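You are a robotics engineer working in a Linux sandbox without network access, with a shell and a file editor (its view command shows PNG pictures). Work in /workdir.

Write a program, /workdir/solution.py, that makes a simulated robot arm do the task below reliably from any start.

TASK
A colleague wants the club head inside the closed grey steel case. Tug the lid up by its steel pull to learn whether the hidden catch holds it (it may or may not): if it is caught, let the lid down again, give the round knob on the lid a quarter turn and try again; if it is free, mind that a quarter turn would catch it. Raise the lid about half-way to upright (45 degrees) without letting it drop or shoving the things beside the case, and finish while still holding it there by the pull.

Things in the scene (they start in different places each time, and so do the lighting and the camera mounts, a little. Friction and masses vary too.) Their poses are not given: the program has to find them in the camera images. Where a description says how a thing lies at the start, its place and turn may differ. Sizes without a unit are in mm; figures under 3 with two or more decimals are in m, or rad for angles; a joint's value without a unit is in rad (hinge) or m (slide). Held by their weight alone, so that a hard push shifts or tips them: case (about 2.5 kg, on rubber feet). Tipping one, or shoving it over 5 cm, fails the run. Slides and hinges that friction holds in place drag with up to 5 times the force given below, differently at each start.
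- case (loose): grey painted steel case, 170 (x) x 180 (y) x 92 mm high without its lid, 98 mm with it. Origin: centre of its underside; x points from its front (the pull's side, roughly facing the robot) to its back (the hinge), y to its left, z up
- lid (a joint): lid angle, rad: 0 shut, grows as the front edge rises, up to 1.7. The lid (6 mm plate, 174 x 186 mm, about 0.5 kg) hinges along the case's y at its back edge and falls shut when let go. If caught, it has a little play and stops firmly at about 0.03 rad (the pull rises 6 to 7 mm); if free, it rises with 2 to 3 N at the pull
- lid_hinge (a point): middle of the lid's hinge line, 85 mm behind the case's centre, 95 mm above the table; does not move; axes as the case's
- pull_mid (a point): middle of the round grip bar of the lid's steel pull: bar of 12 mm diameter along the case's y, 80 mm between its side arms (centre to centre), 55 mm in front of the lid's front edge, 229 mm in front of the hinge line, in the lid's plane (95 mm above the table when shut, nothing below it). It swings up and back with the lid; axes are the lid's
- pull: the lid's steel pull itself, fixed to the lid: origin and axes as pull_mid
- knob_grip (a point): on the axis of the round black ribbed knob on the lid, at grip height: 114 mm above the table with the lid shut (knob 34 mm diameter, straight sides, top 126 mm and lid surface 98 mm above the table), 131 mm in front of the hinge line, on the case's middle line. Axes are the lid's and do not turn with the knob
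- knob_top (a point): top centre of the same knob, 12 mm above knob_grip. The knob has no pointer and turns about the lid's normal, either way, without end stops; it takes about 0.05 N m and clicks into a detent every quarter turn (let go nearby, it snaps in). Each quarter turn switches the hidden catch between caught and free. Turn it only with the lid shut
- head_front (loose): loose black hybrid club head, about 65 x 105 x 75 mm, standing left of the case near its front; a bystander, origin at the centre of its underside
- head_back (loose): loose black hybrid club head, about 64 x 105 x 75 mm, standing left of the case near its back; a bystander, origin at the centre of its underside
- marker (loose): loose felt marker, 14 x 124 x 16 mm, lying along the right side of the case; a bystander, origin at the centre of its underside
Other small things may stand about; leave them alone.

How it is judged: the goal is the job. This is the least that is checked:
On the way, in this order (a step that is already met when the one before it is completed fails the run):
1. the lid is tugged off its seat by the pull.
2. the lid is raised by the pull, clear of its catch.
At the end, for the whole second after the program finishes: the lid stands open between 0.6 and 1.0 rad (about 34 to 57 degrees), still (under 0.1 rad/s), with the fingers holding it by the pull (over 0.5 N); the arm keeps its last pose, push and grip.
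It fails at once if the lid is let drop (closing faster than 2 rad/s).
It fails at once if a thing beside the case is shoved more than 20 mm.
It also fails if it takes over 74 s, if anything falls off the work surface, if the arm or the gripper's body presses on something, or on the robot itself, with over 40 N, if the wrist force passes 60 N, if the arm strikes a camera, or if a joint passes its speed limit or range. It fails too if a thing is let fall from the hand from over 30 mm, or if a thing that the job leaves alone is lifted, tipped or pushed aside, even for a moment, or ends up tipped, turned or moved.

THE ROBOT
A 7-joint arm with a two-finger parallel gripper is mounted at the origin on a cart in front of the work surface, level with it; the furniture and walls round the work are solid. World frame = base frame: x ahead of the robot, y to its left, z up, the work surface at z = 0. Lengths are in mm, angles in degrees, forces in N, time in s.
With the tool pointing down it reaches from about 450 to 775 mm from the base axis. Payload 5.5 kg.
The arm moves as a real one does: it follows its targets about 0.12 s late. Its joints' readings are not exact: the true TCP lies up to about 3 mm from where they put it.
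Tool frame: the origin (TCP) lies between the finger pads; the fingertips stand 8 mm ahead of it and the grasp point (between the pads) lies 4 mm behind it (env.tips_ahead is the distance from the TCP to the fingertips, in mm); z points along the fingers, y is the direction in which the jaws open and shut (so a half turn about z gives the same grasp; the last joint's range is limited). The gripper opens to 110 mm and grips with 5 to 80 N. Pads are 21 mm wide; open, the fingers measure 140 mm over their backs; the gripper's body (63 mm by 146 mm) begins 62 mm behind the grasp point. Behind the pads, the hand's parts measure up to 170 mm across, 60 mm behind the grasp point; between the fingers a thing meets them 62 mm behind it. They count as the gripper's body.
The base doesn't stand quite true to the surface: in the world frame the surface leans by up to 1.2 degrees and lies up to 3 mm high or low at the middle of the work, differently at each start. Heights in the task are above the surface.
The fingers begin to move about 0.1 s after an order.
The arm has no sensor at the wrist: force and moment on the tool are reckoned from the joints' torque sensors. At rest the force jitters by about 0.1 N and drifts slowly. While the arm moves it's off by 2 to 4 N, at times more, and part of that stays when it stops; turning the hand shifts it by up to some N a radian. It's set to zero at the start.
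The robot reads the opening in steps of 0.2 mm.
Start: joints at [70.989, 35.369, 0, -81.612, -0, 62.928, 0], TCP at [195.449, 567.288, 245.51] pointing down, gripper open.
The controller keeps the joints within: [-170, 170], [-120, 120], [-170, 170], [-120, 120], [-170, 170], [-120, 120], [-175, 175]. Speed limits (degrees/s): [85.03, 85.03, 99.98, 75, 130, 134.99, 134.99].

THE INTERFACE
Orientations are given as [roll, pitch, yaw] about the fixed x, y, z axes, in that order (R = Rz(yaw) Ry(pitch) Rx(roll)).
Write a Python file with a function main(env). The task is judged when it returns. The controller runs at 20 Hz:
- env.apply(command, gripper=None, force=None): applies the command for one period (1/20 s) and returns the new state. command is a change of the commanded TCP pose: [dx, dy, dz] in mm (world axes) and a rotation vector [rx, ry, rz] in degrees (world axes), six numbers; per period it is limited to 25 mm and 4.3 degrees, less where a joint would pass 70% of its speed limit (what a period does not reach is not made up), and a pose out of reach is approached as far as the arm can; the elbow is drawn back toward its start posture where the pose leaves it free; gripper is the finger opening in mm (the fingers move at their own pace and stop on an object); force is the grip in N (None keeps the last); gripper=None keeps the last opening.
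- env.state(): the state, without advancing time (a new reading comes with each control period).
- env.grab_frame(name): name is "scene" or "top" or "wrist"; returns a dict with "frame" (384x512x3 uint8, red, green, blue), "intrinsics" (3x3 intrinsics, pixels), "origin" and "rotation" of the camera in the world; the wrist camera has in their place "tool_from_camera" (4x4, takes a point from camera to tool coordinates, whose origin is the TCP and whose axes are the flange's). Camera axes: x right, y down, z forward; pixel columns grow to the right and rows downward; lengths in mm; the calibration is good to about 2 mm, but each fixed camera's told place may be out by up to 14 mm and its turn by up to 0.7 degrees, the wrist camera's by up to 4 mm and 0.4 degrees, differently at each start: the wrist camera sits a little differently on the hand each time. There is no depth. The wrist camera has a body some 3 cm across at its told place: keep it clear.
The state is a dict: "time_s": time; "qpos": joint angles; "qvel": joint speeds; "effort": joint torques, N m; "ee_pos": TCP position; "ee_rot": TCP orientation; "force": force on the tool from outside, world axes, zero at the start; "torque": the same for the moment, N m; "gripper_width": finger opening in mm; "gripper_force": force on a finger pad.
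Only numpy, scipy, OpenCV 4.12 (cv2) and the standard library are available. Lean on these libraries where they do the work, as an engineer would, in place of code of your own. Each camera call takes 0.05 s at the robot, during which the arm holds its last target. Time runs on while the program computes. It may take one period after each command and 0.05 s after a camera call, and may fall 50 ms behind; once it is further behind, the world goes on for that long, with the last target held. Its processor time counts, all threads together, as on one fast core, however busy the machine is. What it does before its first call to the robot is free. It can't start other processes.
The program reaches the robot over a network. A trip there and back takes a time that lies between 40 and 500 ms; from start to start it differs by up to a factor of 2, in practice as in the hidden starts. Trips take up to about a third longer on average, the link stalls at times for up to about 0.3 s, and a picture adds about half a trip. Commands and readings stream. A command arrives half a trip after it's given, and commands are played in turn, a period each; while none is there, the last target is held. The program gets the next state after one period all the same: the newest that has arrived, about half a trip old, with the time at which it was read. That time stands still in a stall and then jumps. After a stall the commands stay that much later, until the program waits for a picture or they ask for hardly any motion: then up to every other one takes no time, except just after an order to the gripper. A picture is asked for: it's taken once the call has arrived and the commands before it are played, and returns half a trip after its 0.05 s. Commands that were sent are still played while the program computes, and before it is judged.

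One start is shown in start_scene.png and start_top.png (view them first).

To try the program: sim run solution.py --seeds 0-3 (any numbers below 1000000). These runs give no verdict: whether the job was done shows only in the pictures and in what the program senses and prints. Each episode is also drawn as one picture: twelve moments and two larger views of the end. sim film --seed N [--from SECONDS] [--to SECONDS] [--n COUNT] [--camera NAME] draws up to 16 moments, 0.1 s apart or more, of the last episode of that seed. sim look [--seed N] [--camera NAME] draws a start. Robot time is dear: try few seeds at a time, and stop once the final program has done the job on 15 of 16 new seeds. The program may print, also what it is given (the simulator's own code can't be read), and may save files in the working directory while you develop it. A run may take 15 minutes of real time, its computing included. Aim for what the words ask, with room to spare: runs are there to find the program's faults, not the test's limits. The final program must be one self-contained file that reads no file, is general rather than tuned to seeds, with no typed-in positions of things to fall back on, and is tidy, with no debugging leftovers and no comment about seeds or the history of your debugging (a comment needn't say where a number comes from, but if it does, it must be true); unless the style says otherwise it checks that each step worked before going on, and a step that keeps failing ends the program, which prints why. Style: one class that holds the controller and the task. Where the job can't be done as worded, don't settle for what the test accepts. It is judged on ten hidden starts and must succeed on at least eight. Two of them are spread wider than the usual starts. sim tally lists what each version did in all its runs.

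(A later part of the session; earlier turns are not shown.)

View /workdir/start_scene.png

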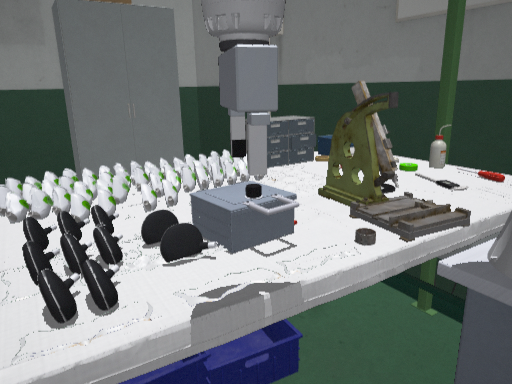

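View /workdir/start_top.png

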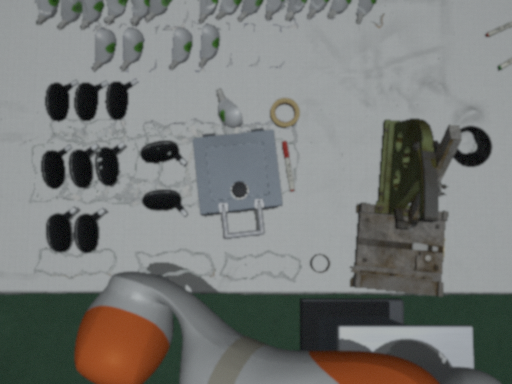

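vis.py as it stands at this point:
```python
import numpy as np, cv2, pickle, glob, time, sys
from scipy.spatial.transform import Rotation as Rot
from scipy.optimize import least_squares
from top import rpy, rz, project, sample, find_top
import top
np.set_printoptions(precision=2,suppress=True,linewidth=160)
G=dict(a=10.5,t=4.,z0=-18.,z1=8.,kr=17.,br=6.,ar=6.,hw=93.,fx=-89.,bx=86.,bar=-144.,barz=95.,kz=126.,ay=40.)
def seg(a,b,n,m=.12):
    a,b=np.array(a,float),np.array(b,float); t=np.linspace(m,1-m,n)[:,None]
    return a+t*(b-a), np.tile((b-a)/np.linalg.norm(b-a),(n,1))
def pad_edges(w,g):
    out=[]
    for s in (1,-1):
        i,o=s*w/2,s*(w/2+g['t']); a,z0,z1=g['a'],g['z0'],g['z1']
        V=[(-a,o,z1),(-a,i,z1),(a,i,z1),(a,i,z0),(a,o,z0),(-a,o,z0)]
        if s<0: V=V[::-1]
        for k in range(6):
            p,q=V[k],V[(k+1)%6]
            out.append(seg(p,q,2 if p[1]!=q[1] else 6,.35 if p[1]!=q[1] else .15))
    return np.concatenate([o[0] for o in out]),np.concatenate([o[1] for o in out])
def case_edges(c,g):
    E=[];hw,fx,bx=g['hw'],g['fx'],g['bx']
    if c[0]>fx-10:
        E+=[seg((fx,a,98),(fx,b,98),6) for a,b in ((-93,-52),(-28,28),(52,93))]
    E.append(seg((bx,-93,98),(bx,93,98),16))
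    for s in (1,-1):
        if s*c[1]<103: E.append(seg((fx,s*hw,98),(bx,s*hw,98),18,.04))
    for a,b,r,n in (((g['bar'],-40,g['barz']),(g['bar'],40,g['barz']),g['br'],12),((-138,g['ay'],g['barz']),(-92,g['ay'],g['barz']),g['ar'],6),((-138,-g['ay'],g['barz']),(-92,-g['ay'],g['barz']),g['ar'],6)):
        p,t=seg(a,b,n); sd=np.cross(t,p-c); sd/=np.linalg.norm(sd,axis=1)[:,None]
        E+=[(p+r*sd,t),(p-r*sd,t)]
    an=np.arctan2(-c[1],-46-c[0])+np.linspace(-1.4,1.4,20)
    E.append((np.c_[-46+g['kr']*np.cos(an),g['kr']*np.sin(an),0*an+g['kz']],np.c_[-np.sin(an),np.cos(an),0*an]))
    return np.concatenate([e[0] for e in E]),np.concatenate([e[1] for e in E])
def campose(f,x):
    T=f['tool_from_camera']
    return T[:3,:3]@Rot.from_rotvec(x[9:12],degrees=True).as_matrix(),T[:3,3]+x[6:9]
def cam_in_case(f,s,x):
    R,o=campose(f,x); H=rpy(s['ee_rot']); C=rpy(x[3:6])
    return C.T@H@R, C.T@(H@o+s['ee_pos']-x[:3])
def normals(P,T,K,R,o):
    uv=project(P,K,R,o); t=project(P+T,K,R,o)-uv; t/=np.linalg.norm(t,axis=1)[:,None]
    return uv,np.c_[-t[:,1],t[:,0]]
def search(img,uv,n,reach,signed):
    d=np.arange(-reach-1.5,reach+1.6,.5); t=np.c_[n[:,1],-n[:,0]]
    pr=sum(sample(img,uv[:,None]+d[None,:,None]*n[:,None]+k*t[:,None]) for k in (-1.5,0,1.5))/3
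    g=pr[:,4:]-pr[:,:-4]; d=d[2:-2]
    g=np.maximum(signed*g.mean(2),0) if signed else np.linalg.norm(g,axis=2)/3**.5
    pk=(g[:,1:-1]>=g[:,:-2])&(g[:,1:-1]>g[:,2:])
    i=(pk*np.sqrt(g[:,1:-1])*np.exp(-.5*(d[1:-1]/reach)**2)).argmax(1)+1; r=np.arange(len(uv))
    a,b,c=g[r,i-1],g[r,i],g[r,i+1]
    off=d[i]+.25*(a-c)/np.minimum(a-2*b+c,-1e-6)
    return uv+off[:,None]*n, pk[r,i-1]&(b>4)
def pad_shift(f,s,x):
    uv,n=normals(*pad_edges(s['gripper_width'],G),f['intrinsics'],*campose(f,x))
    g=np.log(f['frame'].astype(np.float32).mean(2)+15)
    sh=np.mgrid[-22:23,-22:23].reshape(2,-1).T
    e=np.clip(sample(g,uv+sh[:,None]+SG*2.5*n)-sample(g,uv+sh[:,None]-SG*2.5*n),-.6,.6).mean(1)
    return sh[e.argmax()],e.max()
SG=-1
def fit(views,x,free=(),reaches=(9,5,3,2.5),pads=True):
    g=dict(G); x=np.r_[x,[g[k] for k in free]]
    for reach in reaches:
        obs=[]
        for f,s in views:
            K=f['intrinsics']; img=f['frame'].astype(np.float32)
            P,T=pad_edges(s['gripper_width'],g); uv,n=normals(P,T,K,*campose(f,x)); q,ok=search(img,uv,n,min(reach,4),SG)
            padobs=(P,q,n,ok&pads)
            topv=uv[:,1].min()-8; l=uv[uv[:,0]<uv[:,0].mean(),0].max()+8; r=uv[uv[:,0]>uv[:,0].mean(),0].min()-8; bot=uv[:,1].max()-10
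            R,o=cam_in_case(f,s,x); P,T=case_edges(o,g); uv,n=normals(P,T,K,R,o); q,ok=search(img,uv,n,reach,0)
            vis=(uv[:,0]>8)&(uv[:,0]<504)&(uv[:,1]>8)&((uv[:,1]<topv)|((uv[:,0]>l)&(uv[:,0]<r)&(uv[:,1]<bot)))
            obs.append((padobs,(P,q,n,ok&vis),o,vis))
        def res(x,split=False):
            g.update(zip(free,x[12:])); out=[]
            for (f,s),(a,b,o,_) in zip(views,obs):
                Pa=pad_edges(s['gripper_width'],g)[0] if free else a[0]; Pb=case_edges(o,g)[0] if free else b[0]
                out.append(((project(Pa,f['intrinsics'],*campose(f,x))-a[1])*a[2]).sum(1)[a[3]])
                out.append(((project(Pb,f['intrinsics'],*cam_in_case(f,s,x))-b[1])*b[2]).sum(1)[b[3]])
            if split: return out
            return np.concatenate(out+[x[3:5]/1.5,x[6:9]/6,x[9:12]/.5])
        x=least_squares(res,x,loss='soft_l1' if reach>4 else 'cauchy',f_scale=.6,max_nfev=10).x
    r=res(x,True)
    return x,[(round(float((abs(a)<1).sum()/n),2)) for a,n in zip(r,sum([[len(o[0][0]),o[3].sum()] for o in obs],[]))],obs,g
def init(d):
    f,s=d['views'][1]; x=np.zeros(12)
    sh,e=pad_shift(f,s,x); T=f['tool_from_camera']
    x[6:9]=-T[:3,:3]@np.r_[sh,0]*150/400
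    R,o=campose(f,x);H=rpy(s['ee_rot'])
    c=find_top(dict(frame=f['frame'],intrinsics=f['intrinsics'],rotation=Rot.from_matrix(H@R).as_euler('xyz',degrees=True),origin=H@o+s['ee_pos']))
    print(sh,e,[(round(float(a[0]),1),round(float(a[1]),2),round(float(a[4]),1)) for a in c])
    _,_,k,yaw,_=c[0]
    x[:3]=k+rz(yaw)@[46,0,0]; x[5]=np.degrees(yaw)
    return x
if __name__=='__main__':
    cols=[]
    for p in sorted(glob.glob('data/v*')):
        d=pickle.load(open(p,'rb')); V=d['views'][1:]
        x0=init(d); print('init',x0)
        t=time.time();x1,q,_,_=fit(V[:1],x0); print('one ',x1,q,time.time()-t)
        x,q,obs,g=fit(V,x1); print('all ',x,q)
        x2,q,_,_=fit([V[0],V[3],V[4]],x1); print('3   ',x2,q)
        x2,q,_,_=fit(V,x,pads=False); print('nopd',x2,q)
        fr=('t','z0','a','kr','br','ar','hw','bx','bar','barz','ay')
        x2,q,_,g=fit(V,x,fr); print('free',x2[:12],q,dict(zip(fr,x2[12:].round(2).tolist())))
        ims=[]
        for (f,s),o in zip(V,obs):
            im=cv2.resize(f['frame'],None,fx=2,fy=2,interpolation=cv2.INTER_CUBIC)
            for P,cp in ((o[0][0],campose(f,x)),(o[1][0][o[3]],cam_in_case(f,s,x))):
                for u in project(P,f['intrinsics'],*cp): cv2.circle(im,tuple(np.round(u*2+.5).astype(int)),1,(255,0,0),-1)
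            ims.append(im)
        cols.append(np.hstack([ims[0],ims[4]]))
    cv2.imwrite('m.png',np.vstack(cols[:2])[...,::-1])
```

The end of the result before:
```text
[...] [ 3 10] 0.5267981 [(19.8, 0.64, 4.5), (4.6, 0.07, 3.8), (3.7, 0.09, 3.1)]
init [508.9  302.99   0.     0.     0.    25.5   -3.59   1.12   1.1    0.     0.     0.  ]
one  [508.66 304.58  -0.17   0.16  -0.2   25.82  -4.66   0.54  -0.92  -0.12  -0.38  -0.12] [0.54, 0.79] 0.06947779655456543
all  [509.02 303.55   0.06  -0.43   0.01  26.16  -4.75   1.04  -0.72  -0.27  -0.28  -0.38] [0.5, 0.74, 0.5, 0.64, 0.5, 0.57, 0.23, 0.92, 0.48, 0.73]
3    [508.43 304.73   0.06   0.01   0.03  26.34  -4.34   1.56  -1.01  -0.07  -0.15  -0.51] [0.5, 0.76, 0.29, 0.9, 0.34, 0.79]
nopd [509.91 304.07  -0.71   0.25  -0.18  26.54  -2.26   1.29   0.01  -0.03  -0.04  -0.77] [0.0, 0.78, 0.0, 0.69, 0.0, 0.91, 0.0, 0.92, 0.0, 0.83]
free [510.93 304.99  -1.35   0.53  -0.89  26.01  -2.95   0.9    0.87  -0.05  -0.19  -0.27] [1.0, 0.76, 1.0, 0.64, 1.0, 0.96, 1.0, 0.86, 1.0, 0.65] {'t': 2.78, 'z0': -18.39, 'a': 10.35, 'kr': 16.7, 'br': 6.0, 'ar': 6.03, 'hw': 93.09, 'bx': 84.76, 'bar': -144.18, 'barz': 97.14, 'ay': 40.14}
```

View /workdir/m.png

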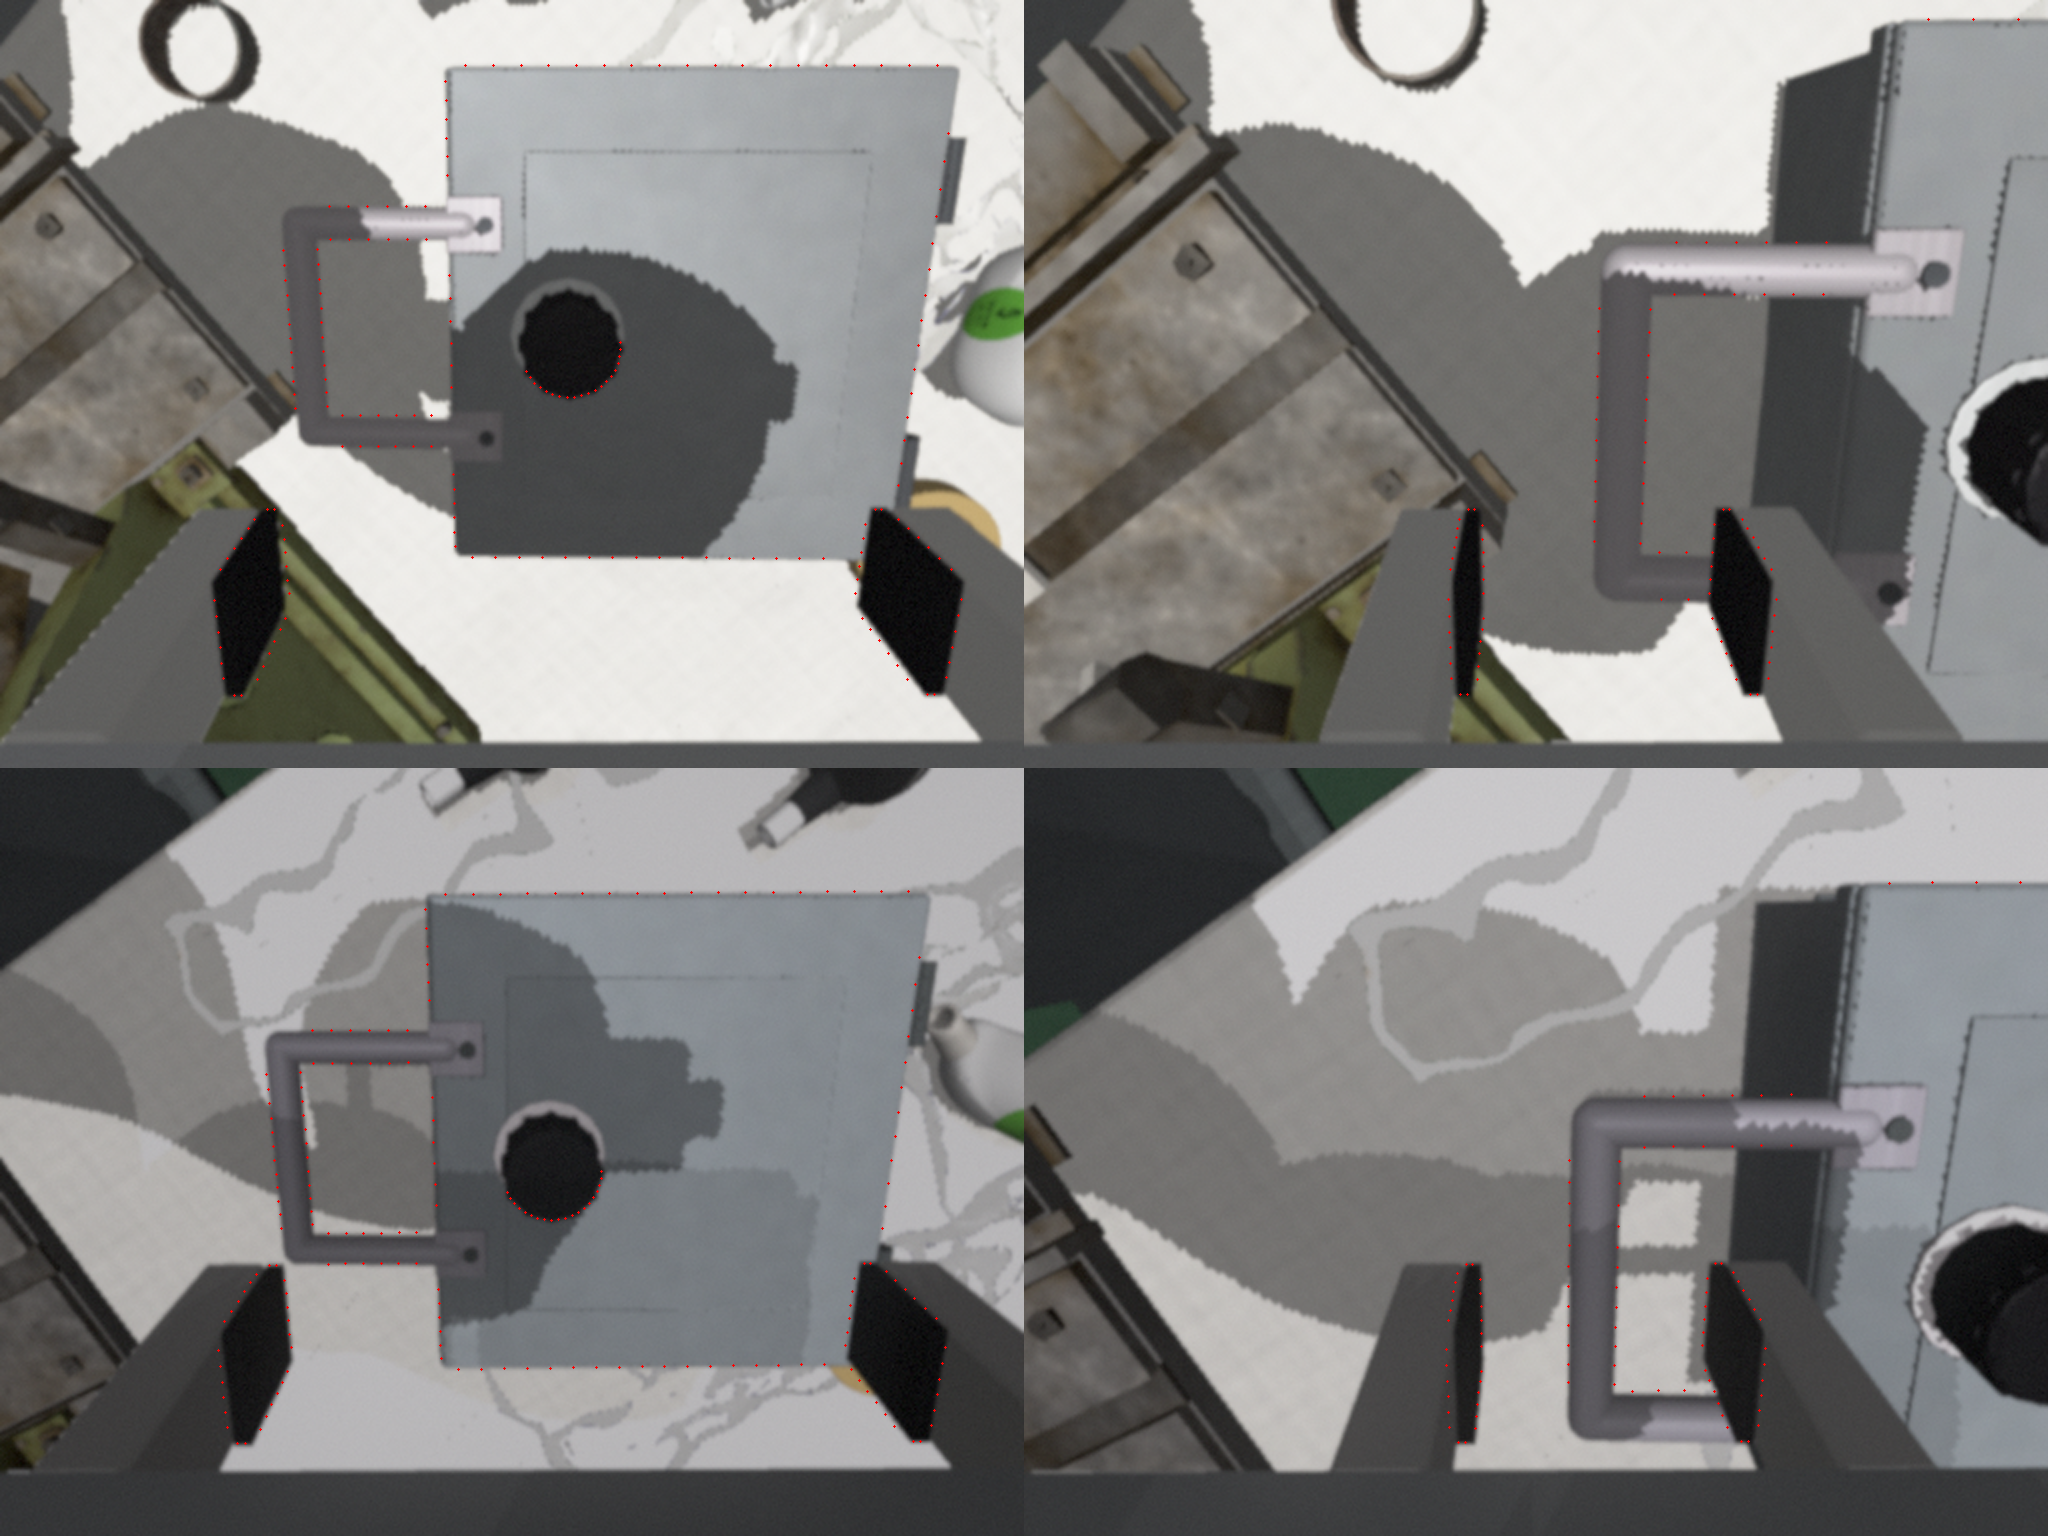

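```bash
cd /workdir; python3 - <<'E'
s=open('vis.py').read()
s=s.replace("a=10.5,t=4.,z0=-18.","k1=0.,fs=0.,hx=0.,hy=0.,hz=0.,cx=0.,cy=0.,a=10.35,t=2.75,z0=-18.3")
s=s.replace("def seg(","""CUR=dict(G)
def project(P,K,R,o):
    c=(P-o)@R; u=c[...,:2]/c[...,2:]; u=u*(1+CUR['k1']/100*(u**2).sum(-1,keepdims=True))*(1+CUR['fs']/100)
    return u*K[0,0]+K[:2,2]+[CUR['cx'],CUR['cy']]
def seg(""")
s=s.replace("H=rpy(s['ee_rot']); C=","H=rpy(s['ee_rot'])@rpy([CUR['hx'],CUR['hy'],CUR['hz']]); C=")
s=s.replace("g=dict(G); x=np.r_","g=CUR; g.update(G); x=np.r_")
s=s[:s.index("if __name__")]
s+='''
if __name__=='__main__':
    for p in sorted(glob.glob('data/v*')):
        d=pickle.load(open(p,'rb')); V=d['views'][1:]
        CUR.update(G); x0=init(d)
        x,q,obs,g=fit(V,x0); print('all ',x,q)
        for fr in [('hz',),('hz','k1','fs'),('hz','k1','fs','bx','hw','barz','bar'),('hz','hx','hy','k1','fs','bx')]:
            x2,q,_,g=fit(V,x,fr,reaches=(4,3,3)); print('free',x2[:12],q[1::2],dict(zip(fr,x2[12:].round(2).tolist())))
'''
open('vis2.py','w').write(s)
E
python3 vis2.py 2>&1 | grep -v -i -e warn -e results
```

```text
[1 1] 0.46014827 [(19.5, 0.5, 6.8)]
all  [518.29 279.43  -2.25  -0.91  -0.52  46.6    0.7    1.22   2.96   0.11   0.17   0.01] [1.0, 0.93, 0.98, 0.72, 0.98, 0.82, 1.0, 0.88, 0.98, 0.65]
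free [517.83 279.64  -2.28  -0.91  -0.48  47.06   0.65   1.16   2.98   0.09   0.16   0.04] [0.93, 0.69, 0.8, 0.89, 0.88] {'hz': -0.5}
free [517.8  279.56  -2.48  -0.9   -0.42  47.06   0.55   1.2    2.57   0.1    0.18   0.04] [0.94, 0.67, 0.84, 0.88, 0.88] {'hz': -0.53, 'k1': 0.73, 'fs': 0.11}
free [518.3  280.04  -2.85  -0.75  -0.96  46.92   0.69   1.23   3.35   0.07   0.19   0.04] [0.94, 0.89, 0.94, 0.85, 0.86] {'hz': -0.47, 'k1': 0.27, 'fs': -0.33, 'bx': 86.66, 'hw': 93.36, 'barz': 97.52, 'bar': -143.62}
free [517.74 279.43  -2.46  -0.93  -0.35  47.05   0.6    1.45   2.96   0.07   0.27   0.03] [0.94, 0.68, 0.84, 0.88, 0.88] {'hz': -0.48, 'hx': -0.09, 'hy': -0.01, 'k1': 0.67, 'fs': -0.11, 'bx': 86.36}
[ 2 -5] 0.5835511 [(19.4, 0.46, 6.7)]
all  [443.73 401.99   2.84  -0.26   0.54  57.21   0.93   0.88  -1.67   0.03   0.11   0.19] [1.0, 0.95, 1.0, 0.8, 1.0, 0.92, 1.0, 0.93, 1.0, 0.67]
free [443.3  401.94   2.81  -0.26   0.7   57.5    0.9    0.69  -1.67   0.02   0.06   0.24] [0.94, 0.76, 0.94, 0.93, 0.84] {'hz': -0.38}
free [443.23 401.92   2.83  -0.24   0.74  57.5    0.91   0.69  -1.71   0.03   0.06   0.25] [0.95, 0.76, 0.94, 0.91, 0.86] {'hz': -0.4, 'k1': 0.43, 'fs': -0.08}
free [443.1  402.19   2.47  -0.02   0.5   57.39   1.17   0.58  -1.1    0.06   0.01   0.24] [0.98, 0.89, 0.93, 0.91, 0.95] {'hz': -0.47, 'k1': -0.35, 'fs': -0.4, 'bx': 86.6, 'hw': 93.37, 'barz': 97.08, 'bar': -143.71}
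free [443.42 401.71   3.13  -0.42   0.81  57.51   0.93   0.49  -0.89  -0.06  -0.02   0.25] [0.93, 0.76, 0.89, 0.87, 0.88] {'hz': -0.44, 'hx': 0.11, 'hy': -0.05, 'k1': 0.08, 'fs': -0.55, 'bx': 86.67}
[ 4 -8] 0.5989215 [(19.1, 0.49, 7.6)]
all  [597.45 230.56  -4.06   0.18  -0.26  43.42   2.84   1.98  -0.24  -0.05   0.08  -0.24] [0.96, 0.98, 0.95, 0.88, 0.98, 0.89, 1.0, 0.96, 1.0, 0.54]
free [596.85 230.7   -4.1    0.19  -0.11  43.81   2.85   1.71  -0.28  -0.03  -0.    -0.17] [0.98, 0.79, 0.8, 0.96, 0.93] {'hz': -0.51}
free [596.8  230.7   -4.23   0.24  -0.08  43.79   2.77   1.73  -0.58  -0.02   0.01  -0.17] [0.98, 0.78, 0.84, 0.96, 0.93] {'hz': -0.52, 'k1': 0.69, 'fs': 0.06}
free [597.24 231.38  -4.71   0.53  -0.68  43.61   2.85   1.72  -0.2   -0.04   0.    -0.17] [0.97, 0.97, 0.97, 0.95, 1.0] {'hz': -0.47, 'k1': -0.03, 'fs': -0.05, 'bx': 86.19, 'hw': 93.35, 'barz': 97.82, 'bar': -143.54}
free [596.83 230.62  -4.16   0.19  -0.05  43.79   2.85   1.74  -0.34  -0.02   0.02  -0.17] [0.97, 0.83, 0.84, 0.96, 0.91] {'hz': -0.52, 'hx': 0.01, 'hy': 0.02, 'k1': 0.58, 'fs': -0.11, 'bx': 86.26}
[3 7] 0.59999996 [(19.4, 0.65, 4.7), (4.9, 0.05, 4.1), (4.2, 0.07, 3.3)]
all  [510.25 303.73  -1.76   0.08  -0.26  26.11  -3.11   1.26   1.19  -0.16  -0.05  -0.27] [1.0, 0.78, 1.0, 0.72, 1.0, 0.87, 1.0, 0.87, 1.0, 0.58]
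free [509.84 304.01  -1.81   0.13  -0.17  26.51  -3.13   1.04   1.18  -0.16  -0.12  -0.21] [0.79, 0.65, 0.89, 0.87, 0.77] {'hz': -0.5}
free [509.84 303.96  -1.57   0.13  -0.13  26.44  -3.11   1.02   1.33  -0.17  -0.11  -0.19] [0.78, 0.66, 0.9, 0.87, 0.81] {'hz': -0.48, 'k1': 1.0, 'fs': -0.38}
free [510.7  305.03  -1.9    0.41  -0.83  26.32  -2.81   0.62   1.2   -0.03  -0.27  -0.18] [0.75, 0.66, 0.93, 0.86, 0.81] {'hz': -0.52, 'k1': 0.24, 'fs': -0.28, 'bx': 85.09, 'hw': 93.25, 'barz': 97.83, 'bar': -144.17}
free [509.78 303.99  -1.64   0.16  -0.12  26.43  -2.91   1.17   1.06  -0.06  -0.06  -0.2 ] [0.78, 0.66, 0.9, 0.87, 0.79] {'hz': -0.46, 'hx': -0.06, 'hy': 0.1, 'k1': 1.08, 'fs': -0.29, 'bx': 85.9}
```

```bash
cd /workdir; python3 - <<'E'
s=open('vis2.py').read()
s=s.replace("k1=0.,","k1=0.,lz=98.,az=95.,az2=95.,").replace(",98)",",g['lz'])").replace("g['ay'],g['barz']),(-92","g['ay'],g['az']),(-92").replace("g['ay'],g['barz'])","g['ay'],g['az2'])")
s=s[:s.index("        for fr in")]+'''
        for fr in [('hz','lz','kz','az','az2','bx','hw','fx'),('hz','lz','kz','bx'),('hz','az','az2','bx')]:
            x2,q,_,g=fit(V,x,fr,reaches=(4,3,3)); print('free',x2[:12],q[1::2],dict(zip(fr,x2[12:].round(2).tolist())))
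'''
open('vis2.py','w').write(s)
E
python3 vis2.py 2>&1 | grep -v -i -e warn -e results
```

```text
[1 1] 0.46014827 [(19.5, 0.5, 6.8)]
all  [518.29 279.43  -2.25  -0.91  -0.52  46.6    0.7    1.22   2.96   0.11   0.17   0.01] [1.0, 0.93, 0.98, 0.72, 0.98, 0.82, 1.0, 0.88, 0.98, 0.65]
free [518.81 280.77   0.15  -0.68  -1.34  46.85   0.67   1.13   2.94   0.11   0.15   0.04] [0.95, 0.91, 0.93, 0.88, 0.88] {'hz': -0.43, 'lz': 94.64, 'kz': 123.07, 'az': 95.37, 'az2': 96.55, 'bx': 85.89, 'hw': 93.42, 'fx': -89.63}
free [518.65 280.76   0.2   -0.72  -1.3   46.99   0.61   1.15   2.99   0.08   0.16   0.04] [0.95, 0.76, 0.93, 0.87, 0.88] {'hz': -0.49, 'lz': 95.77, 'kz': 123.17, 'bx': 85.38}
free [517.93 279.66  -2.47  -0.85  -0.56  46.94   0.6    1.2    3.01   0.07   0.17   0.03] [0.95, 0.78, 0.91, 0.88, 0.88] {'hz': -0.41, 'az': 96.08, 'az2': 98.22, 'bx': 86.32}
[ 2 -5] 0.5835511 [(19.4, 0.46, 6.7)]
all  [443.73 401.99   2.84  -0.26   0.54  57.21   0.93   0.88  -1.67   0.03   0.11   0.19] [1.0, 0.95, 1.0, 0.8, 1.0, 0.92, 1.0, 0.93, 1.0, 0.67]
free [443.53 402.79   4.2   -0.01   0.25  57.3    1.03   0.59  -1.78   0.09   0.02   0.25] [0.98, 1.0, 0.94, 0.94, 0.95] {'hz': -0.44, 'lz': 95.8, 'kz': 124.3, 'az': 95.58, 'az2': 96.98, 'bx': 85.99, 'hw': 93.36, 'fx': -89.66}
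free [443.34 403.01   5.06   0.01   0.17  57.46   1.02   0.51  -1.77   0.08  -0.01   0.25] [0.98, 0.79, 0.93, 0.87, 0.95] {'hz': -0.47, 'lz': 95.98, 'kz': 123.68, 'bx': 85.37}
free [443.35 402.34   2.88  -0.13   0.46  57.33   0.9    0.74  -1.67   0.02   0.07   0.24] [0.98, 0.86, 0.93, 0.96, 0.95] {'hz': -0.36, 'az': 96.73, 'az2': 98.31, 'bx': 85.97}
[ 4 -8] 0.5989215 [(19.1, 0.49, 7.6)]
all  [597.45 230.56  -4.06   0.18  -0.26  43.42   2.84   1.98  -0.24  -0.05   0.08  -0.24] [0.96, 0.98, 0.95, 0.88, 0.98, 0.89, 1.0, 0.96, 1.0, 0.54]
free [597.94 231.91  -1.34   0.44  -1.01  43.6    2.88   1.65  -0.32  -0.01  -0.02  -0.17] [0.98, 1.0, 0.96, 0.99, 1.0] {'hz': -0.48, 'lz': 94.39, 'kz': 123.06, 'az': 94.83, 'az2': 96.09, 'bx': 85.61, 'hw': 93.39, 'fx': -89.66}
free [597.72 231.97  -1.33   0.49  -0.98  43.68   2.83   1.68  -0.28  -0.04  -0.01  -0.17] [0.96, 0.86, 0.95, 0.97, 1.0] {'hz': -0.47, 'lz': 95.53, 'kz': 123.18, 'bx': 85.17}
free [597.17 230.97  -4.1    0.33  -0.39  43.6    2.72   1.82  -0.19  -0.09   0.04  -0.18] [0.99, 0.98, 0.87, 0.96, 1.0] {'hz': -0.4, 'az': 96.41, 'az2': 98.47, 'bx': 86.05}
[3 7] 0.59999996 [(19.4, 0.65, 4.7), (4.9, 0.05, 4.1), (4.2, 0.07, 3.3)]
all  [510.25 303.73  -1.76   0.08  -0.26  26.11  -3.11   1.26   1.19  -0.16  -0.05  -0.27] [1.0, 0.78, 1.0, 0.72, 1.0, 0.87, 1.0, 0.87, 1.0, 0.58]
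free [509.73 305.15  -0.22   0.74  -0.51  26.3   -2.97   0.51   0.95  -0.06  -0.31  -0.18] [0.82, 0.81, 0.93, 0.91, 0.81] {'hz': -0.49, 'lz': 97.48, 'kz': 123.65, 'az': 95.29, 'az2': 96.93, 'bx': 84.68, 'hw': 92.88, 'fx': -87.93}
free [510.61 305.28   1.1    0.6   -0.93  26.34  -2.97   0.62   0.97  -0.06  -0.27  -0.18] [0.75, 0.66, 0.93, 0.9, 0.77] {'hz': -0.49, 'lz': 95.69, 'kz': 122.71, 'bx': 84.6}
free [509.99 304.16  -1.8    0.23  -0.32  26.28  -3.11   1.04   1.16  -0.15  -0.12  -0.22] [0.77, 0.69, 0.93, 0.91, 0.83] {'hz': -0.35, 'az': 96.04, 'az2': 98.08, 'bx': 85.83}
```

```bash
cd /workdir; cat > solution.py <<'E'
"""Open the steel case by its pull, freeing the hidden catch first if it holds the lid.

The top camera finds the case roughly. An edge model of the lid, pull, knob and finger
pads, fitted to wrist pictures, then gives the case's pose and the camera's true mount.
Units are mm, degrees, N and s. Case frame: x to the hinge, y to the left, z up.
"""
import cv2
import numpy as np
from scipy import ndimage
from scipy.optimize import least_squares
from scipy.spatial.transform import Rotation

RATE = 20
TIME_LIMIT = 74.0

# The case, in its own frame, lid shut.
HINGE = np.array([85.0, 0.0, 95.0])
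PULL = np.array([-144.0, 0.0, 95.0])
KNOB = np.array([-46.0, 0.0, 114.0])
PULL_REACH = HINGE[0] - PULL[0]
BAR_DIAMETER, KNOB_DIAMETER, ARM_Y = 12.0, 34.0, 40.0
# Outlines as the cameras see them: the lid's and the knob's lie a little below their tops.
LID_FRONT, LID_BACK, LID_SIDE, LID_RIM_Z = -89.3, 85.5, 93.3, 96.0
KNOB_RIM_Z, ARM_ROOT_Z = 123.7, 96.7
# A finger pad, in the tool frame.
PAD_HALF_WIDTH, PAD_THICKNESS, PAD_HEEL_Z, PAD_TIP_Z = 10.35, 2.75, -18.3, 8.0

# The fitted parameters: case position and roll-pitch-yaw, the wrist camera's shift and
# turn from its told mount, and the error in the hand's reported turn about its own axis.
CASE_POS, CASE_RPY, CAM_SHIFT, CAM_TURN, HAND_TURN = (
    slice(0, 3), slice(3, 6), slice(6, 9), slice(9, 12), 12)
PRIOR_SIGMA = np.array([np.inf] * 3 + [0.7, 0.7, np.inf] + [4.0] * 3 + [0.4] * 3 + [0.5])

PULL_OPENING, PULL_GRIP = 42.0, 20.0
KNOB_OPENING, KNOB_GRIP = 62.0, 30.0
PULL_DEPTH = 6.0        # the bar lies this far behind the TCP, in the middle of the pads
KNOB_DEPTH = 0.5        # likewise the knob's grip point: the tips stay 7 mm off the lid
HOVER_Z = 160.0         # TCP height at which the fingertips clear the knob
TUG_FREE_PLAY = 4.0     # a lift at which even a caught lid hangs free in the fingers
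TUG_HEIGHT = 12.0       # a lift that only a free lid allows
TUG_SPEED = 5.0
CAUGHT_FORCE = 3.0      # pull beyond the lid's own weight that shows the catch holds
OPEN_ANGLE = 45.0
HAND_FOLLOW = 0.55      # share of the lid's turn that the hand follows, to spare the wrist


class Failure(Exception):
    """A step did not work; the message says why."""


class CaseOpener:
    def __init__(self, env):
        self.env = env
        self.state = env.state()
        self.target_pos = np.array(self.state["ee_pos"], float)
        self.target_rot = self.rpy(self.state["ee_rot"])
        self.params = np.zeros(13)
        self.lag = 0.5

    # ------------------------------------------------------------------ geometry

    @staticmethod
    def rpy(angles):
        return Rotation.from_euler("xyz", angles, degrees=True).as_matrix()

    @staticmethod
    def rotvec(matrix):
        return Rotation.from_matrix(matrix).as_rotvec(degrees=True)

    @staticmethod
    def turned(vector):
        return Rotation.from_rotvec(vector, degrees=True).as_matrix()

    @property
    def case_rot(self):
        return self.rpy(self.params[CASE_RPY])

    def hand_pose(self, point, turn=0.0, tilt=0.0):
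        """World pose of a hand pointing down at a case-frame point, jaws along the case's x.

        turn is about the case's z; tilt leans the hand the way the lid opens.
        """
        rot = self.case_rot @ self.rpy([0, tilt, 0]) @ self.rpy([180, 0, turn - 90])
        return (self.params[CASE_POS] + self.case_rot @ point,
                rot @ self.rpy([0, 0, -self.params[HAND_TURN]]))

    def pull_pose(self, angle, slack=0.0):
        """Hand pose that holds the pull at a lid angle; slack lengthens the arc's radius."""
        tilt = HAND_FOLLOW * angle
        bar = HINGE + self.rpy([0, angle, 0]) @ [-PULL_REACH - slack, 0, 0]
        return self.hand_pose(bar + self.rpy([0, tilt, 0]) @ [0, 0, -PULL_DEPTH], tilt=tilt)

    @staticmethod
    def lift_angle(lift):
        return np.degrees(lift / PULL_REACH)

    # -------------------------------------------------------------------- motion

    def step(self, pos=None, rot=None, **gripper):
        """Run one control period toward a pose (the present target by default)."""
        pos = self.target_pos if pos is None else pos
        rot = self.target_rot if rot is None else rot
        command = np.r_[pos - self.target_pos, self.rotvec(rot @ self.target_rot.T)]
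        self.target_pos, self.target_rot = pos, rot
        self.state = self.env.apply(command, **gripper)
        return self.state

    def hold(self, seconds):
        """Hold still; returns the mean force on the tool meanwhile."""
        return np.mean([self.step()["force"] for _ in range(round(seconds * RATE))], axis=0)

    @staticmethod
    def ramp(seconds):
        """Fractions from 0 to 1, one per period, with a smooth start and stop."""
        u = np.linspace(0, 1, int(np.ceil(seconds * RATE)) + 1)[1:]
        return u * u * (3 - 2 * u)

    def glide(self, pos, rot, speed=150.0, spin=50.0, max_force=None):
        """Send a straight move; with max_force, back out and fail if the hand meets something."""
        start_pos, start_rot, start_force = self.target_pos, self.target_rot, self.state["force"]
        shift, turn = pos - start_pos, self.rotvec(rot @ start_rot.T)
        for u in self.ramp(max(0.3, np.linalg.norm(shift) / speed, np.linalg.norm(turn) / spin)):
            state = self.step(start_pos + u * shift, self.turned(u * turn) @ start_rot)
            if max_force and np.linalg.norm(state["force"] - start_force) > max_force:
                self.glide(start_pos, start_rot)
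                raise Failure("the hand met something on its way down")

    def settle(self):
        """Wait until the arm rests; returns how far from its target it does so."""
        for count in range(3 * RATE):
            state = self.step()
            miss = np.linalg.norm(state["ee_pos"] - self.target_pos)
            twist = np.linalg.norm(self.rotvec(self.rpy(state["ee_rot"]) @ self.target_rot.T))
            still = np.abs(state["qvel"]).max() < 0.4
            if still and (miss < 0.3 and twist < 0.1 or count > 1.5 * RATE):
                break
        return miss, twist

    def move(self, pos, rot, **limits):
        """Move to a pose, making up for whatever the controller cut from the commands."""
        for _ in range(3):
            self.glide(pos, rot, **limits)
            miss, twist = self.settle()
            if miss < 1.5 and twist < 1.0:
                return
            self.target_pos = np.array(self.state["ee_pos"], float)
            self.target_rot = self.rpy(self.state["ee_rot"])
        raise Failure(f"the arm stays {miss:.1f} mm and {twist:.1f} degrees short of its goal")

    def release(self, opening):
        self.step(gripper=opening)
        for _ in range(3 * RATE):
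            if abs(self.step()["gripper_width"] - opening) < 2.0:
                return
        raise Failure("the fingers do not open")

    def grip(self, size, force):
        """Shut the fingers; True if they press on something of about the given size."""
        self.step(gripper=0.0, force=force)
        widths = []
        for _ in range(3 * RATE):
            state = self.step()
            widths.append(state["gripper_width"])
            if len(widths) > 4 and np.ptp(widths[-4:]) < 0.3 and state["gripper_force"] > force / 2:
                break
        return self.holds(size)

    def holds(self, size):
        return abs(self.state["gripper_width"] - size) < 4.0 and self.state["gripper_force"] > 2.0

    # -------------------------------------------------------- vision: rough search

    @staticmethod
    def project(points, intrinsics, rot, origin):
        local = (points - origin) @ rot
        return local[..., :2] / local[..., 2:] * np.diag(intrinsics)[:2] + intrinsics[:2, 2]

    @staticmethod
    def sample(image, pixels):
        """Bilinear samples of an image at an (m, n, 2) array of pixel positions."""
        return cv2.remap(image, pixels.astype(np.float32), None, cv2.INTER_LINEAR,
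                         borderMode=cv2.BORDER_REPLICATE)

    def search_case(self, frame, camera, centre, half_span):
        """Look for a dark disc (the knob) with the lid's outline round it, near a world x, y.

        Stores the case's rough pose and returns True if there is one.
        """
        image, cell = frame.astype(np.float32), 2.0
        offsets = np.arange(-half_span, half_span, cell)
        grid = np.stack(np.broadcast_arrays(
            centre[0] + offsets[:, None], centre[1] + offsets, KNOB[2] + 6), axis=-1)
        plan = self.sample(image.mean(axis=2), self.project(grid, *camera))
        radius = cell * np.hypot(*np.mgrid[-16:17, -16:17])
        disc = (radius < 11).astype(np.float32)
        core = cv2.filter2D(plan, -1, disc / disc.sum())
        rim = cv2.erode(cv2.blur(plan, (3, 3)), ((radius > 24) & (radius < 30)).astype(np.uint8))
        contrast = (rim - core) / (rim + core + 10)
        peaks = np.argwhere((contrast == ndimage.maximum_filter(contrast, 15)) & (contrast > 0.05))

        corners = np.array([[LID_FRONT, LID_SIDE, LID_RIM_Z], [LID_BACK, LID_SIDE, LID_RIM_Z],
                            [LID_BACK, -LID_SIDE, LID_RIM_Z], [LID_FRONT, -LID_SIDE, LID_RIM_Z]])
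        outline, along = self.join([self.line(a, b, 15) for a, b in zip(corners, np.roll(corners, -1, 0))])
        outward, knob_xy = np.cross([0, 0, 1], along), KNOB * [1, 1, 0]
        yaws = np.arange(-180, 180, 1.5)
        turns = Rotation.from_euler("z", yaws[:, None], degrees=True).as_matrix()

        best = 9.0
        for i, j in sorted(peaks, key=lambda peak: -contrast[tuple(peak)])[:6]:
            near = np.s_[max(i - 5, 0):i + 6, max(j - 5, 0):j + 6]
            weights = np.clip(contrast[near] - contrast[i, j] / 2, 0, None)
            knob = np.average(grid[near].reshape(-1, 3), axis=0, weights=weights.ravel()) * [1, 1, 0]
            outer, inner, deep, deeper = (
                self.sample(image, self.project(
                    knob + (outline + d * outward - knob_xy) @ turns.transpose(0, 2, 1), *camera))
                for d in (4, -4, -6, -14))
            score = (np.minimum(np.linalg.norm(outer - inner, axis=2), 25)
                     - np.minimum(np.linalg.norm(deep - deeper, axis=2), 25)).mean(axis=1)
            k = score.argmax()
            if score[k] > best:
                best = score[k]
                self.params[CASE_POS] = knob - turns[k] @ knob_xy
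                self.params[CASE_RPY] = 0, 0, yaws[k]
        return best > 9.0

    def search_pads(self, view):
        """Set the wrist camera's rough sideways shift from where the dark pads appear."""
        self.params[CAM_SHIFT] = self.params[CAM_TURN] = 0
        points, along = self.pad_edges(view)
        intrinsics, rot, origin = self.camera_in_tool(view, self.params)
        pixels, normals = self.edge_pixels(points, along, (intrinsics, rot, origin))
        shifts = np.mgrid[-22:23, -22:23].reshape(2, -1).T
        shade, moved = np.log(view["image"].mean(axis=2) + 15), pixels + shifts[:, None]
        rise = self.sample(shade, moved + 2.5 * normals) - self.sample(shade, moved - 2.5 * normals)
        shift = shifts[np.clip(rise, -0.6, 0.6).mean(axis=1).argmax()]
        depth = ((points - origin) @ rot)[:, 2].mean()
        self.params[CAM_SHIFT] = -rot[:, :2] @ shift * depth / intrinsics[0, 0]

    # ------------------------------------------------------------ vision: edge fit

    def look(self):
        """A wrist picture with the pose of the resting hand."""
        shot = self.env.grab_frame("wrist")
        state = self.step()
        return dict(image=shot["frame"].astype(np.float32), intrinsics=np.array(shot["intrinsics"]),
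                    mount=np.array(shot["tool_from_camera"]), pos=np.array(state["ee_pos"]),
                    rot=self.rpy(state["ee_rot"]), opening=state["gripper_width"])

    def camera_in_tool(self, view, params):
        mount = view["mount"]
        return (view["intrinsics"], mount[:3, :3] @ self.turned(params[CAM_TURN]),
                mount[:3, 3] + params[CAM_SHIFT])

    def camera_in_world(self, view, params):
        intrinsics, rot, origin = self.camera_in_tool(view, params)
        hand = view["rot"] @ self.turned([0, 0, params[HAND_TURN]])
        return intrinsics, hand @ rot, view["pos"] + hand @ origin

    def camera_in_case(self, view, params):
        intrinsics, rot, origin = self.camera_in_world(view, params)
        case = self.rpy(params[CASE_RPY])
        return intrinsics, case.T @ rot, case.T @ (origin - params[CASE_POS])

    @staticmethod
    def line(start, end, count):
        """Points spread along a straight edge, clear of its ends, and their tangents."""
        start, span = np.asarray(start, float), np.subtract(end, start)
        points = start + np.arange(1, count + 1)[:, None] / (count + 1) * span
        return points, np.tile(span / np.linalg.norm(span), (count, 1))

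    @staticmethod
    def join(edges):
        return tuple(np.concatenate(part) for part in zip(*edges))

    def pad_edges(self, view):
        """Outline of both pads in the tool frame, run so that image normals point outward."""
        edges, x = [], PAD_HALF_WIDTH
        for side in (1, -1):
            face = side * view["opening"] / 2
            back = face + side * PAD_THICKNESS
            loop = [(-x, back, PAD_HEEL_Z), (x, back, PAD_HEEL_Z), (x, face, PAD_HEEL_Z),
                    (x, face, PAD_TIP_Z), (-x, face, PAD_TIP_Z), (-x, back, PAD_TIP_Z)][::side]
            edges += [self.line(a, b, 6 if a[1] == b[1] else 2) for a, b in zip(loop, loop[1:] + loop[:1])]
        return self.join(edges)

    def case_edges(self, eye):
        """Outlines of the shut lid, the pull and the knob as seen from a case-frame point."""
        edges = [self.line((LID_BACK, -LID_SIDE, LID_RIM_Z), (LID_BACK, LID_SIDE, LID_RIM_Z), 16)]
        if eye[0] > LID_FRONT - 10:
            edges += [self.line((LID_FRONT, a, LID_RIM_Z), (LID_FRONT, b, LID_RIM_Z), 6)
                      for a, b in ((-LID_SIDE, -52), (-28, 28), (52, LID_SIDE))]
        edges += [self.line((LID_FRONT, y, LID_RIM_Z), (LID_BACK, y, LID_RIM_Z), 18)
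                  for y in (LID_SIDE, -LID_SIDE) if np.sign(y) * eye[1] < LID_SIDE + 10]
        rods = [self.line(PULL - [0, ARM_Y - 5, 0], PULL + [0, ARM_Y - 5, 0], 12)]
        rods += [self.line(PULL + [6, y, 0], (LID_FRONT - 3, y, ARM_ROOT_Z), 6) for y in (ARM_Y, -ARM_Y)]
        for points, along in rods:
            flank = np.cross(along, points - eye)
            flank *= BAR_DIAMETER / 2 / np.linalg.norm(flank, axis=1, keepdims=True)
            edges += [(points + flank, along), (points - flank, along)]
        far_side = np.arctan2(KNOB[1] - eye[1], KNOB[0] - eye[0]) + np.linspace(-1.4, 1.4, 20)
        spokes = np.c_[np.cos(far_side), np.sin(far_side), 0 * far_side]
        edges.append(([*KNOB[:2], KNOB_RIM_Z] + KNOB_DIAMETER / 2 * spokes, np.cross([0, 0, 1], spokes)))
        return self.join(edges)

    def edge_pixels(self, points, along, camera):
        pixels = self.project(points, *camera)
        tangents = self.project(points + along, *camera) - pixels
        tangents /= np.linalg.norm(tangents, axis=1, keepdims=True)
        return pixels, np.c_[-tangents[:, 1], tangents[:, 0]]

    def snap(self, image, pixels, normals, reach, dark_inside):
        """Move each pixel along its normal to the likeliest edge; also says where there is one."""
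        steps = np.arange(-reach - 1.5, reach + 1.6, 0.5)
        rays = pixels[:, None] + steps[:, None] * normals[:, None]
        sideways = (normals[:, ::-1] * [1.5, -1.5])[:, None]
        profile = sum(self.sample(image, rays + k * sideways) for k in (-1, 0, 1)) / 3
        rise = profile[:, 4:] - profile[:, :-4]
        slope = np.maximum(rise.mean(axis=2), 0) if dark_inside else np.sqrt((rise ** 2).mean(axis=2))
        before, here, after, steps = slope[:, :-2], slope[:, 1:-1], slope[:, 2:], steps[3:-3]
        merit = ((here >= before) & (here > after) & (here > 4)) * np.sqrt(here)
        pick = np.arange(len(pixels)), (merit * np.exp(-0.5 * (steps / reach) ** 2)).argmax(axis=1)
        curvature = np.minimum(before[pick] - 2 * here[pick] + after[pick], -1e-6)
        offset = steps[pick[1]] + 0.25 * (before[pick] - after[pick]) / curvature
        return pixels + offset[:, None] * normals, merit[pick] > 0

    def match_edges(self, view, reach):
        """Pair model points with image edges: one set for the pads, one for the case."""
        image, matches = view["image"], []

        def add(camera_of, points, pixels, normals, reach, dark_inside):
            found, good = self.snap(image, pixels, normals, reach, dark_inside)
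            matches.append((view, camera_of, points[good], found[good], normals[good], len(points)))

        points, along = self.pad_edges(view)
        pads, normals = self.edge_pixels(points, along, self.camera_in_tool(view, self.params))
        add(self.camera_in_tool, points, pads, normals, min(reach, 4), True)

        camera = self.camera_in_case(view, self.params)
        points, along = self.case_edges(camera[2])
        pixels, normals = self.edge_pixels(points, along, camera)
        (u, v), (left, right) = pixels.T, np.split(pads[:, 0], 2)
        between_fingers = (u > left.max() + 8) & (u < right.min() - 8) & (v < pads[:, 1].max() - 10)
        seen = (u > 8) & (u < image.shape[1] - 8) & (v > 8) & ((v < pads[:, 1].min() - 8) | between_fingers)
        if not seen.any():
            raise Failure("the case is out of the wrist camera's view")
        add(self.camera_in_case, points[seen], pixels[seen], normals[seen], reach, False)
        return matches

    def edge_errors(self, match, params):
        view, camera_of, points, found, normals, _ = match
        return ((self.project(points, *camera_of(view, params)) - found) * normals).sum(axis=1)

    def fit(self, views, free=slice(None)):
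        """Fit the free parameters to the views; True if pads and case both match in all of them."""
        def residuals(values):
            params = self.params.copy()
            params[free] = values
            return np.concatenate([self.edge_errors(m, params) for m in matches] + [params / PRIOR_SIGMA])

        for reach, loss in ((9, "soft_l1"), (5, "soft_l1"), (3, "cauchy"), (3, "cauchy")):
            matches = [match for view in views for match in self.match_edges(view, reach)]
            self.params[free] = least_squares(residuals, self.params[free], loss=loss,
                                              f_scale=0.6, max_nfev=10).x
        self.agreement = [np.sum(np.abs(self.edge_errors(m, self.params)) < 1.5) / m[-1] for m in matches]
        return min(self.agreement) > 0.55

    # ---------------------------------------------------------------------- task

    def locate_case(self):
        for _ in range(3):
            shot = self.env.grab_frame("top")
            origin, rot = np.array(shot["origin"]), self.rpy(shot["rotation"])
            centre = origin - rot[:, 2] * origin[2] / rot[2, 2]
            if self.search_case(shot["frame"], (np.array(shot["intrinsics"]), rot, origin), centre, 400):
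                break
        else:
            raise Failure("the top camera does not show the case")

        for aside in (0.0, 25.0, -25.0):
            self.move(*self.hand_pose([KNOB[0] + aside, 0, 260]))
            views, rough = [self.look()], self.params.copy()
            self.search_pads(views[0])
            camera = self.camera_in_world(views[0], self.params)
            if self.search_case(views[0]["image"], camera, views[0]["pos"], 120) and self.fit(views):
                self.step(gripper=PULL_OPENING + 20)
                for point in ([-65, 0, 185], [PULL[0], 0, HOVER_Z]):
                    self.move(*self.hand_pose(point))
                    views.append(self.look())
                if self.fit(views):
                    return
            self.params = rough
        raise Failure("the wrist pictures do not match the case")

    def check_case(self):
        """From above the knob, confirm that the lid lies shut and follow any slip of the case."""
        before = self.params.copy()
        for aside in (0.0, -15.0, 15.0):
            self.move(*self.hand_pose([KNOB[0] + aside, 0, HOVER_Z]))
            if self.fit([self.look()], free=[0, 1, 5]):
                return
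            self.params = before.copy()
        raise Failure("the case no longer looks shut and in its place")

    def take_pull(self):
        for _ in range(2):
            self.step(gripper=PULL_OPENING)
            self.move(*self.hand_pose([PULL[0], 0, HOVER_Z]))
            self.release(PULL_OPENING)
            self.move(*self.pull_pose(0), speed=55, max_force=12)
            if self.grip(BAR_DIAMETER, PULL_GRIP):
                return
            self.leave_pull()
            self.check_case()
        raise Failure("the fingers do not close on the pull")

    def leave_pull(self):
        self.release(PULL_OPENING)
        self.glide(*self.hand_pose([PULL[0], 0, HOVER_Z]), speed=100)

    def tug(self):
        """Lift the pull a little. True if the lid came free; a caught lid is let down again."""
        self.glide(*self.pull_pose(self.lift_angle(TUG_FREE_PLAY)), speed=TUG_SPEED)
        self.hold(0.5)
        weight = -self.hold(0.2)[2]
        extra = []
        for lift in np.arange(TUG_FREE_PLAY, TUG_HEIGHT + 0.01, TUG_SPEED / RATE):
            extra.append(-self.step(*self.pull_pose(self.lift_angle(lift)))["force"][2] - weight)
            if len(extra) >= 3 and min(extra[-3:]) > CAUGHT_FORCE:
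                break
        self.hold(0.5)
        strain = -self.hold(0.2)[2] - weight
        if not self.holds(BAR_DIAMETER):
            raise Failure("the pull slipped out of the fingers during the tug")
        free = strain < CAUGHT_FORCE
        print(f"tug: {strain:+.1f} N beyond the lid's weight at {lift:.1f} mm: {'free' if free else 'caught'}")
        if not free:
            self.move(*self.pull_pose(0), speed=12)
        return free

    def turn_knob(self):
        """Give the knob a quarter turn and return the hand to above it."""
        above, grasp = [KNOB[0], 0, HOVER_Z], KNOB - [0, 0, KNOB_DEPTH]
        for _ in range(2):
            self.step(gripper=KNOB_OPENING)
            self.check_case()
            self.move(*self.hand_pose(grasp), speed=45, max_force=12)
            gripped = self.grip(KNOB_DIAMETER, KNOB_GRIP)
            if gripped:
                self.move(*self.hand_pose(grasp, turn=-90), spin=45)
                gripped, turn = self.holds(KNOB_DIAMETER), -90
            else:
                turn = 0
            self.release(KNOB_OPENING)
            self.glide(*self.hand_pose(above, turn=turn), speed=100)
            if gripped:
                return self.check_case()
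        raise Failure("the fingers do not hold the knob")

    def raise_lid(self):
        start = self.lift_angle(TUG_HEIGHT)
        for u in self.ramp(6.0):
            self.step(*self.pull_pose(start + u * (OPEN_ANGLE - start)))
        miss, _ = self.settle()
        self.hold(0.5)
        if miss > 5 or not self.holds(BAR_DIAMETER):
            raise Failure("the lid is not held open")

    def run(self):
        self.locate_case()
        self.take_pull()
        turns = 0
        while not self.tug():
            self.leave_pull()
            if turns == 2:
                raise Failure("the catch still holds after two quarter turns")
            self.turn_knob()
            turns += 1
            self.take_pull()
        self.raise_lid()
        print(f"done: holding the lid at {OPEN_ANGLE:.0f} degrees after {turns} quarter turn(s)")


def main(env):
    try:
        CaseOpener(env).run()
    except Failure as failure:
        print(f"stopped: {failure}")
E
cat > devtail.py <<'E'

import pickle, os
class Dev(CaseOpener):
    def __init__(s, env):
        super().__init__(env); s.log=[]; s.views=[]; s.marks=[]
    def step(s,*a,**k):
        r=super().step(*a,**k); s.log.append((s.target_pos.copy(),r)); return r
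    def look(s):
        v=super().look(); s.views.append({**v,'image':v['image'].astype(np.uint8)}); return v
    def fit(s,views,**k):
        r=super().fit(views,**k); print('  fit',s.params,np.array(s.agreement)); return r
def wrap(n):
    def f(s,*a,**k):
        s.marks.append((n,len(s.log))); return getattr(CaseOpener,n)(s,*a,**k)
    setattr(Dev,n,f)
for n in 'take_pull tug leave_pull turn_knob raise_lid grip release check_case'.split(): wrap(n)
def main(env):
    np.set_printoptions(precision=2,suppress=True,linewidth=200)
    d=Dev(env)
    try: d.run()
    except Failure as e: print('stopped',e)
    end={n:env.grab_frame(n) for n in ('wrist','scene','top')}
    n=len(os.listdir('/workdir/logs')); print('log',n,d.state['qpos'])
    pickle.dump(dict(log=d.log,views=d.views,marks=d.marks,params=d.params,end=end),open(f'/workdir/logs/{n}.pkl','wb'))
E
mkdir -p logs; cat solution.py devtail.py > dev.py
cat > off.py <<'E'
import pickle,glob,numpy as np
from solution import *
np.set_printoptions(precision=2,suppress=True,linewidth=200)
class E:
    def state(s): return dict(ee_pos=[0,0,0],ee_rot=[0,0,0])
for p in sorted(glob.glob('data/v*')):
    d=pickle.load(open(p,'rb')); c=CaseOpener(E()); t=d['top']
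    print(c.search_case(t['frame'],(t['intrinsics'],c.rpy(t['rotation']),t['origin']),[470,390],400),c.params[:6])
    V=[dict(image=f['frame'].astype(np.float32),intrinsics=f['intrinsics'],mount=f['tool_from_camera'],pos=s['ee_pos'],rot=c.rpy(s['ee_rot']),opening=s['gripper_width']) for f,s in d['views'][1:]]
    c.search_pads(V[0]); print(c.search_case(V[0]['image'],c.camera_in_world(V[0],c.params),V[0]['pos'],120),c.params)
    for v in (V[:1],[V[0],V[3],V[4]],V): print(c.fit(v),c.params,np.array(c.agreement))
E
python3 off.py
```

```text
True [515.65 266.98   0.     0.     0.    46.5 ]
True [516.41 279.97   0.     0.     0.    46.5   -0.34   0.36   0.1    0.     0.     0.     0.  ]
True [518.95 280.63  -0.51  -0.52  -1.28  46.5    0.7    1.15   2.94   0.1    0.15   0.     0.  ] [1.   0.97]
True [518.15 280.63  -0.47  -0.56  -1.07  46.94   0.72   0.98   2.85   0.14   0.09   0.01  -0.5 ] [1.   0.98 1.   0.94 0.98 0.91]
True [518.37 280.54  -0.63  -0.59  -1.08  46.89   0.67   1.09   2.94   0.11   0.13   0.04  -0.44] [1.   0.97 0.98 0.92 1.   0.98 1.   0.95 0.98 0.88]
True [432.12 406.78   0.     0.     0.    57.  ]
True [446.52 400.94   0.     0.     0.    55.5    1.7    0.71  -0.52   0.     0.     0.     0.  ]
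True [444.07 402.76   4.79   0.08   0.12  56.95   0.74   0.68  -1.6   -0.04   0.04   0.23  -0.  ] [1.   0.98]
True [443.24 402.8    4.74   0.15   0.24  57.33   0.93   0.37  -1.73   0.04  -0.07   0.23  -0.48] [1.   0.98 1.   0.97 1.   1.  ]
True [443.21 402.97   4.57   0.21   0.23  57.32   1.01   0.53  -1.77   0.08  -0.     0.25  -0.45] [1.   0.98 1.   0.98 1.   0.98 1.   0.97 1.   1.  ]
True [591.15 230.24   0.     0.     0.    42.  ]
True [597.92 229.7    0.     0.     0.    42.     2.72   1.42  -0.83   0.     0.     0.     0.  ]
True [597.85 231.63  -2.46   0.67  -0.91  43.14   2.79   1.62  -0.28  -0.03  -0.02  -0.14  -0.  ] [1. 1.]
True [597.1  231.88  -2.32   0.72  -0.7   43.61   2.88   1.61  -0.38   0.    -0.04  -0.19  -0.5 ] [1. 1. 1. 1. 1. 1.]
True [597.3  231.67  -2.42   0.65  -0.68  43.57   2.83   1.66  -0.3   -0.03  -0.02  -0.17  -0.46] [1.   1.   1.   1.   0.98 0.98 1.   1.   1.   1.  ]
True [517.58 302.16   0.     0.     0.    27.  ]
True [509.58 301.87   0.     0.     0.    25.5   -2.38   1.06   0.73   0.     0.     0.     0.  ]
True [511.1  304.91  -0.32   0.52  -0.86  25.9   -2.87   1.19   1.03  -0.04  -0.07  -0.22   0.  ] [1.   0.77]
True [510.05 304.79  -0.22   0.57  -0.58  26.26  -2.93   0.68   0.94  -0.04  -0.25  -0.2   -0.44] [1.   0.78 1.   0.93 1.   0.92]
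True [510.3  304.78  -0.17   0.51  -0.65  26.26  -2.96   0.8    0.99  -0.06  -0.2   -0.2   -0.45] [1.   0.78 1.   0.72 1.   0.97 1.   0.93 1.   0.94]
```

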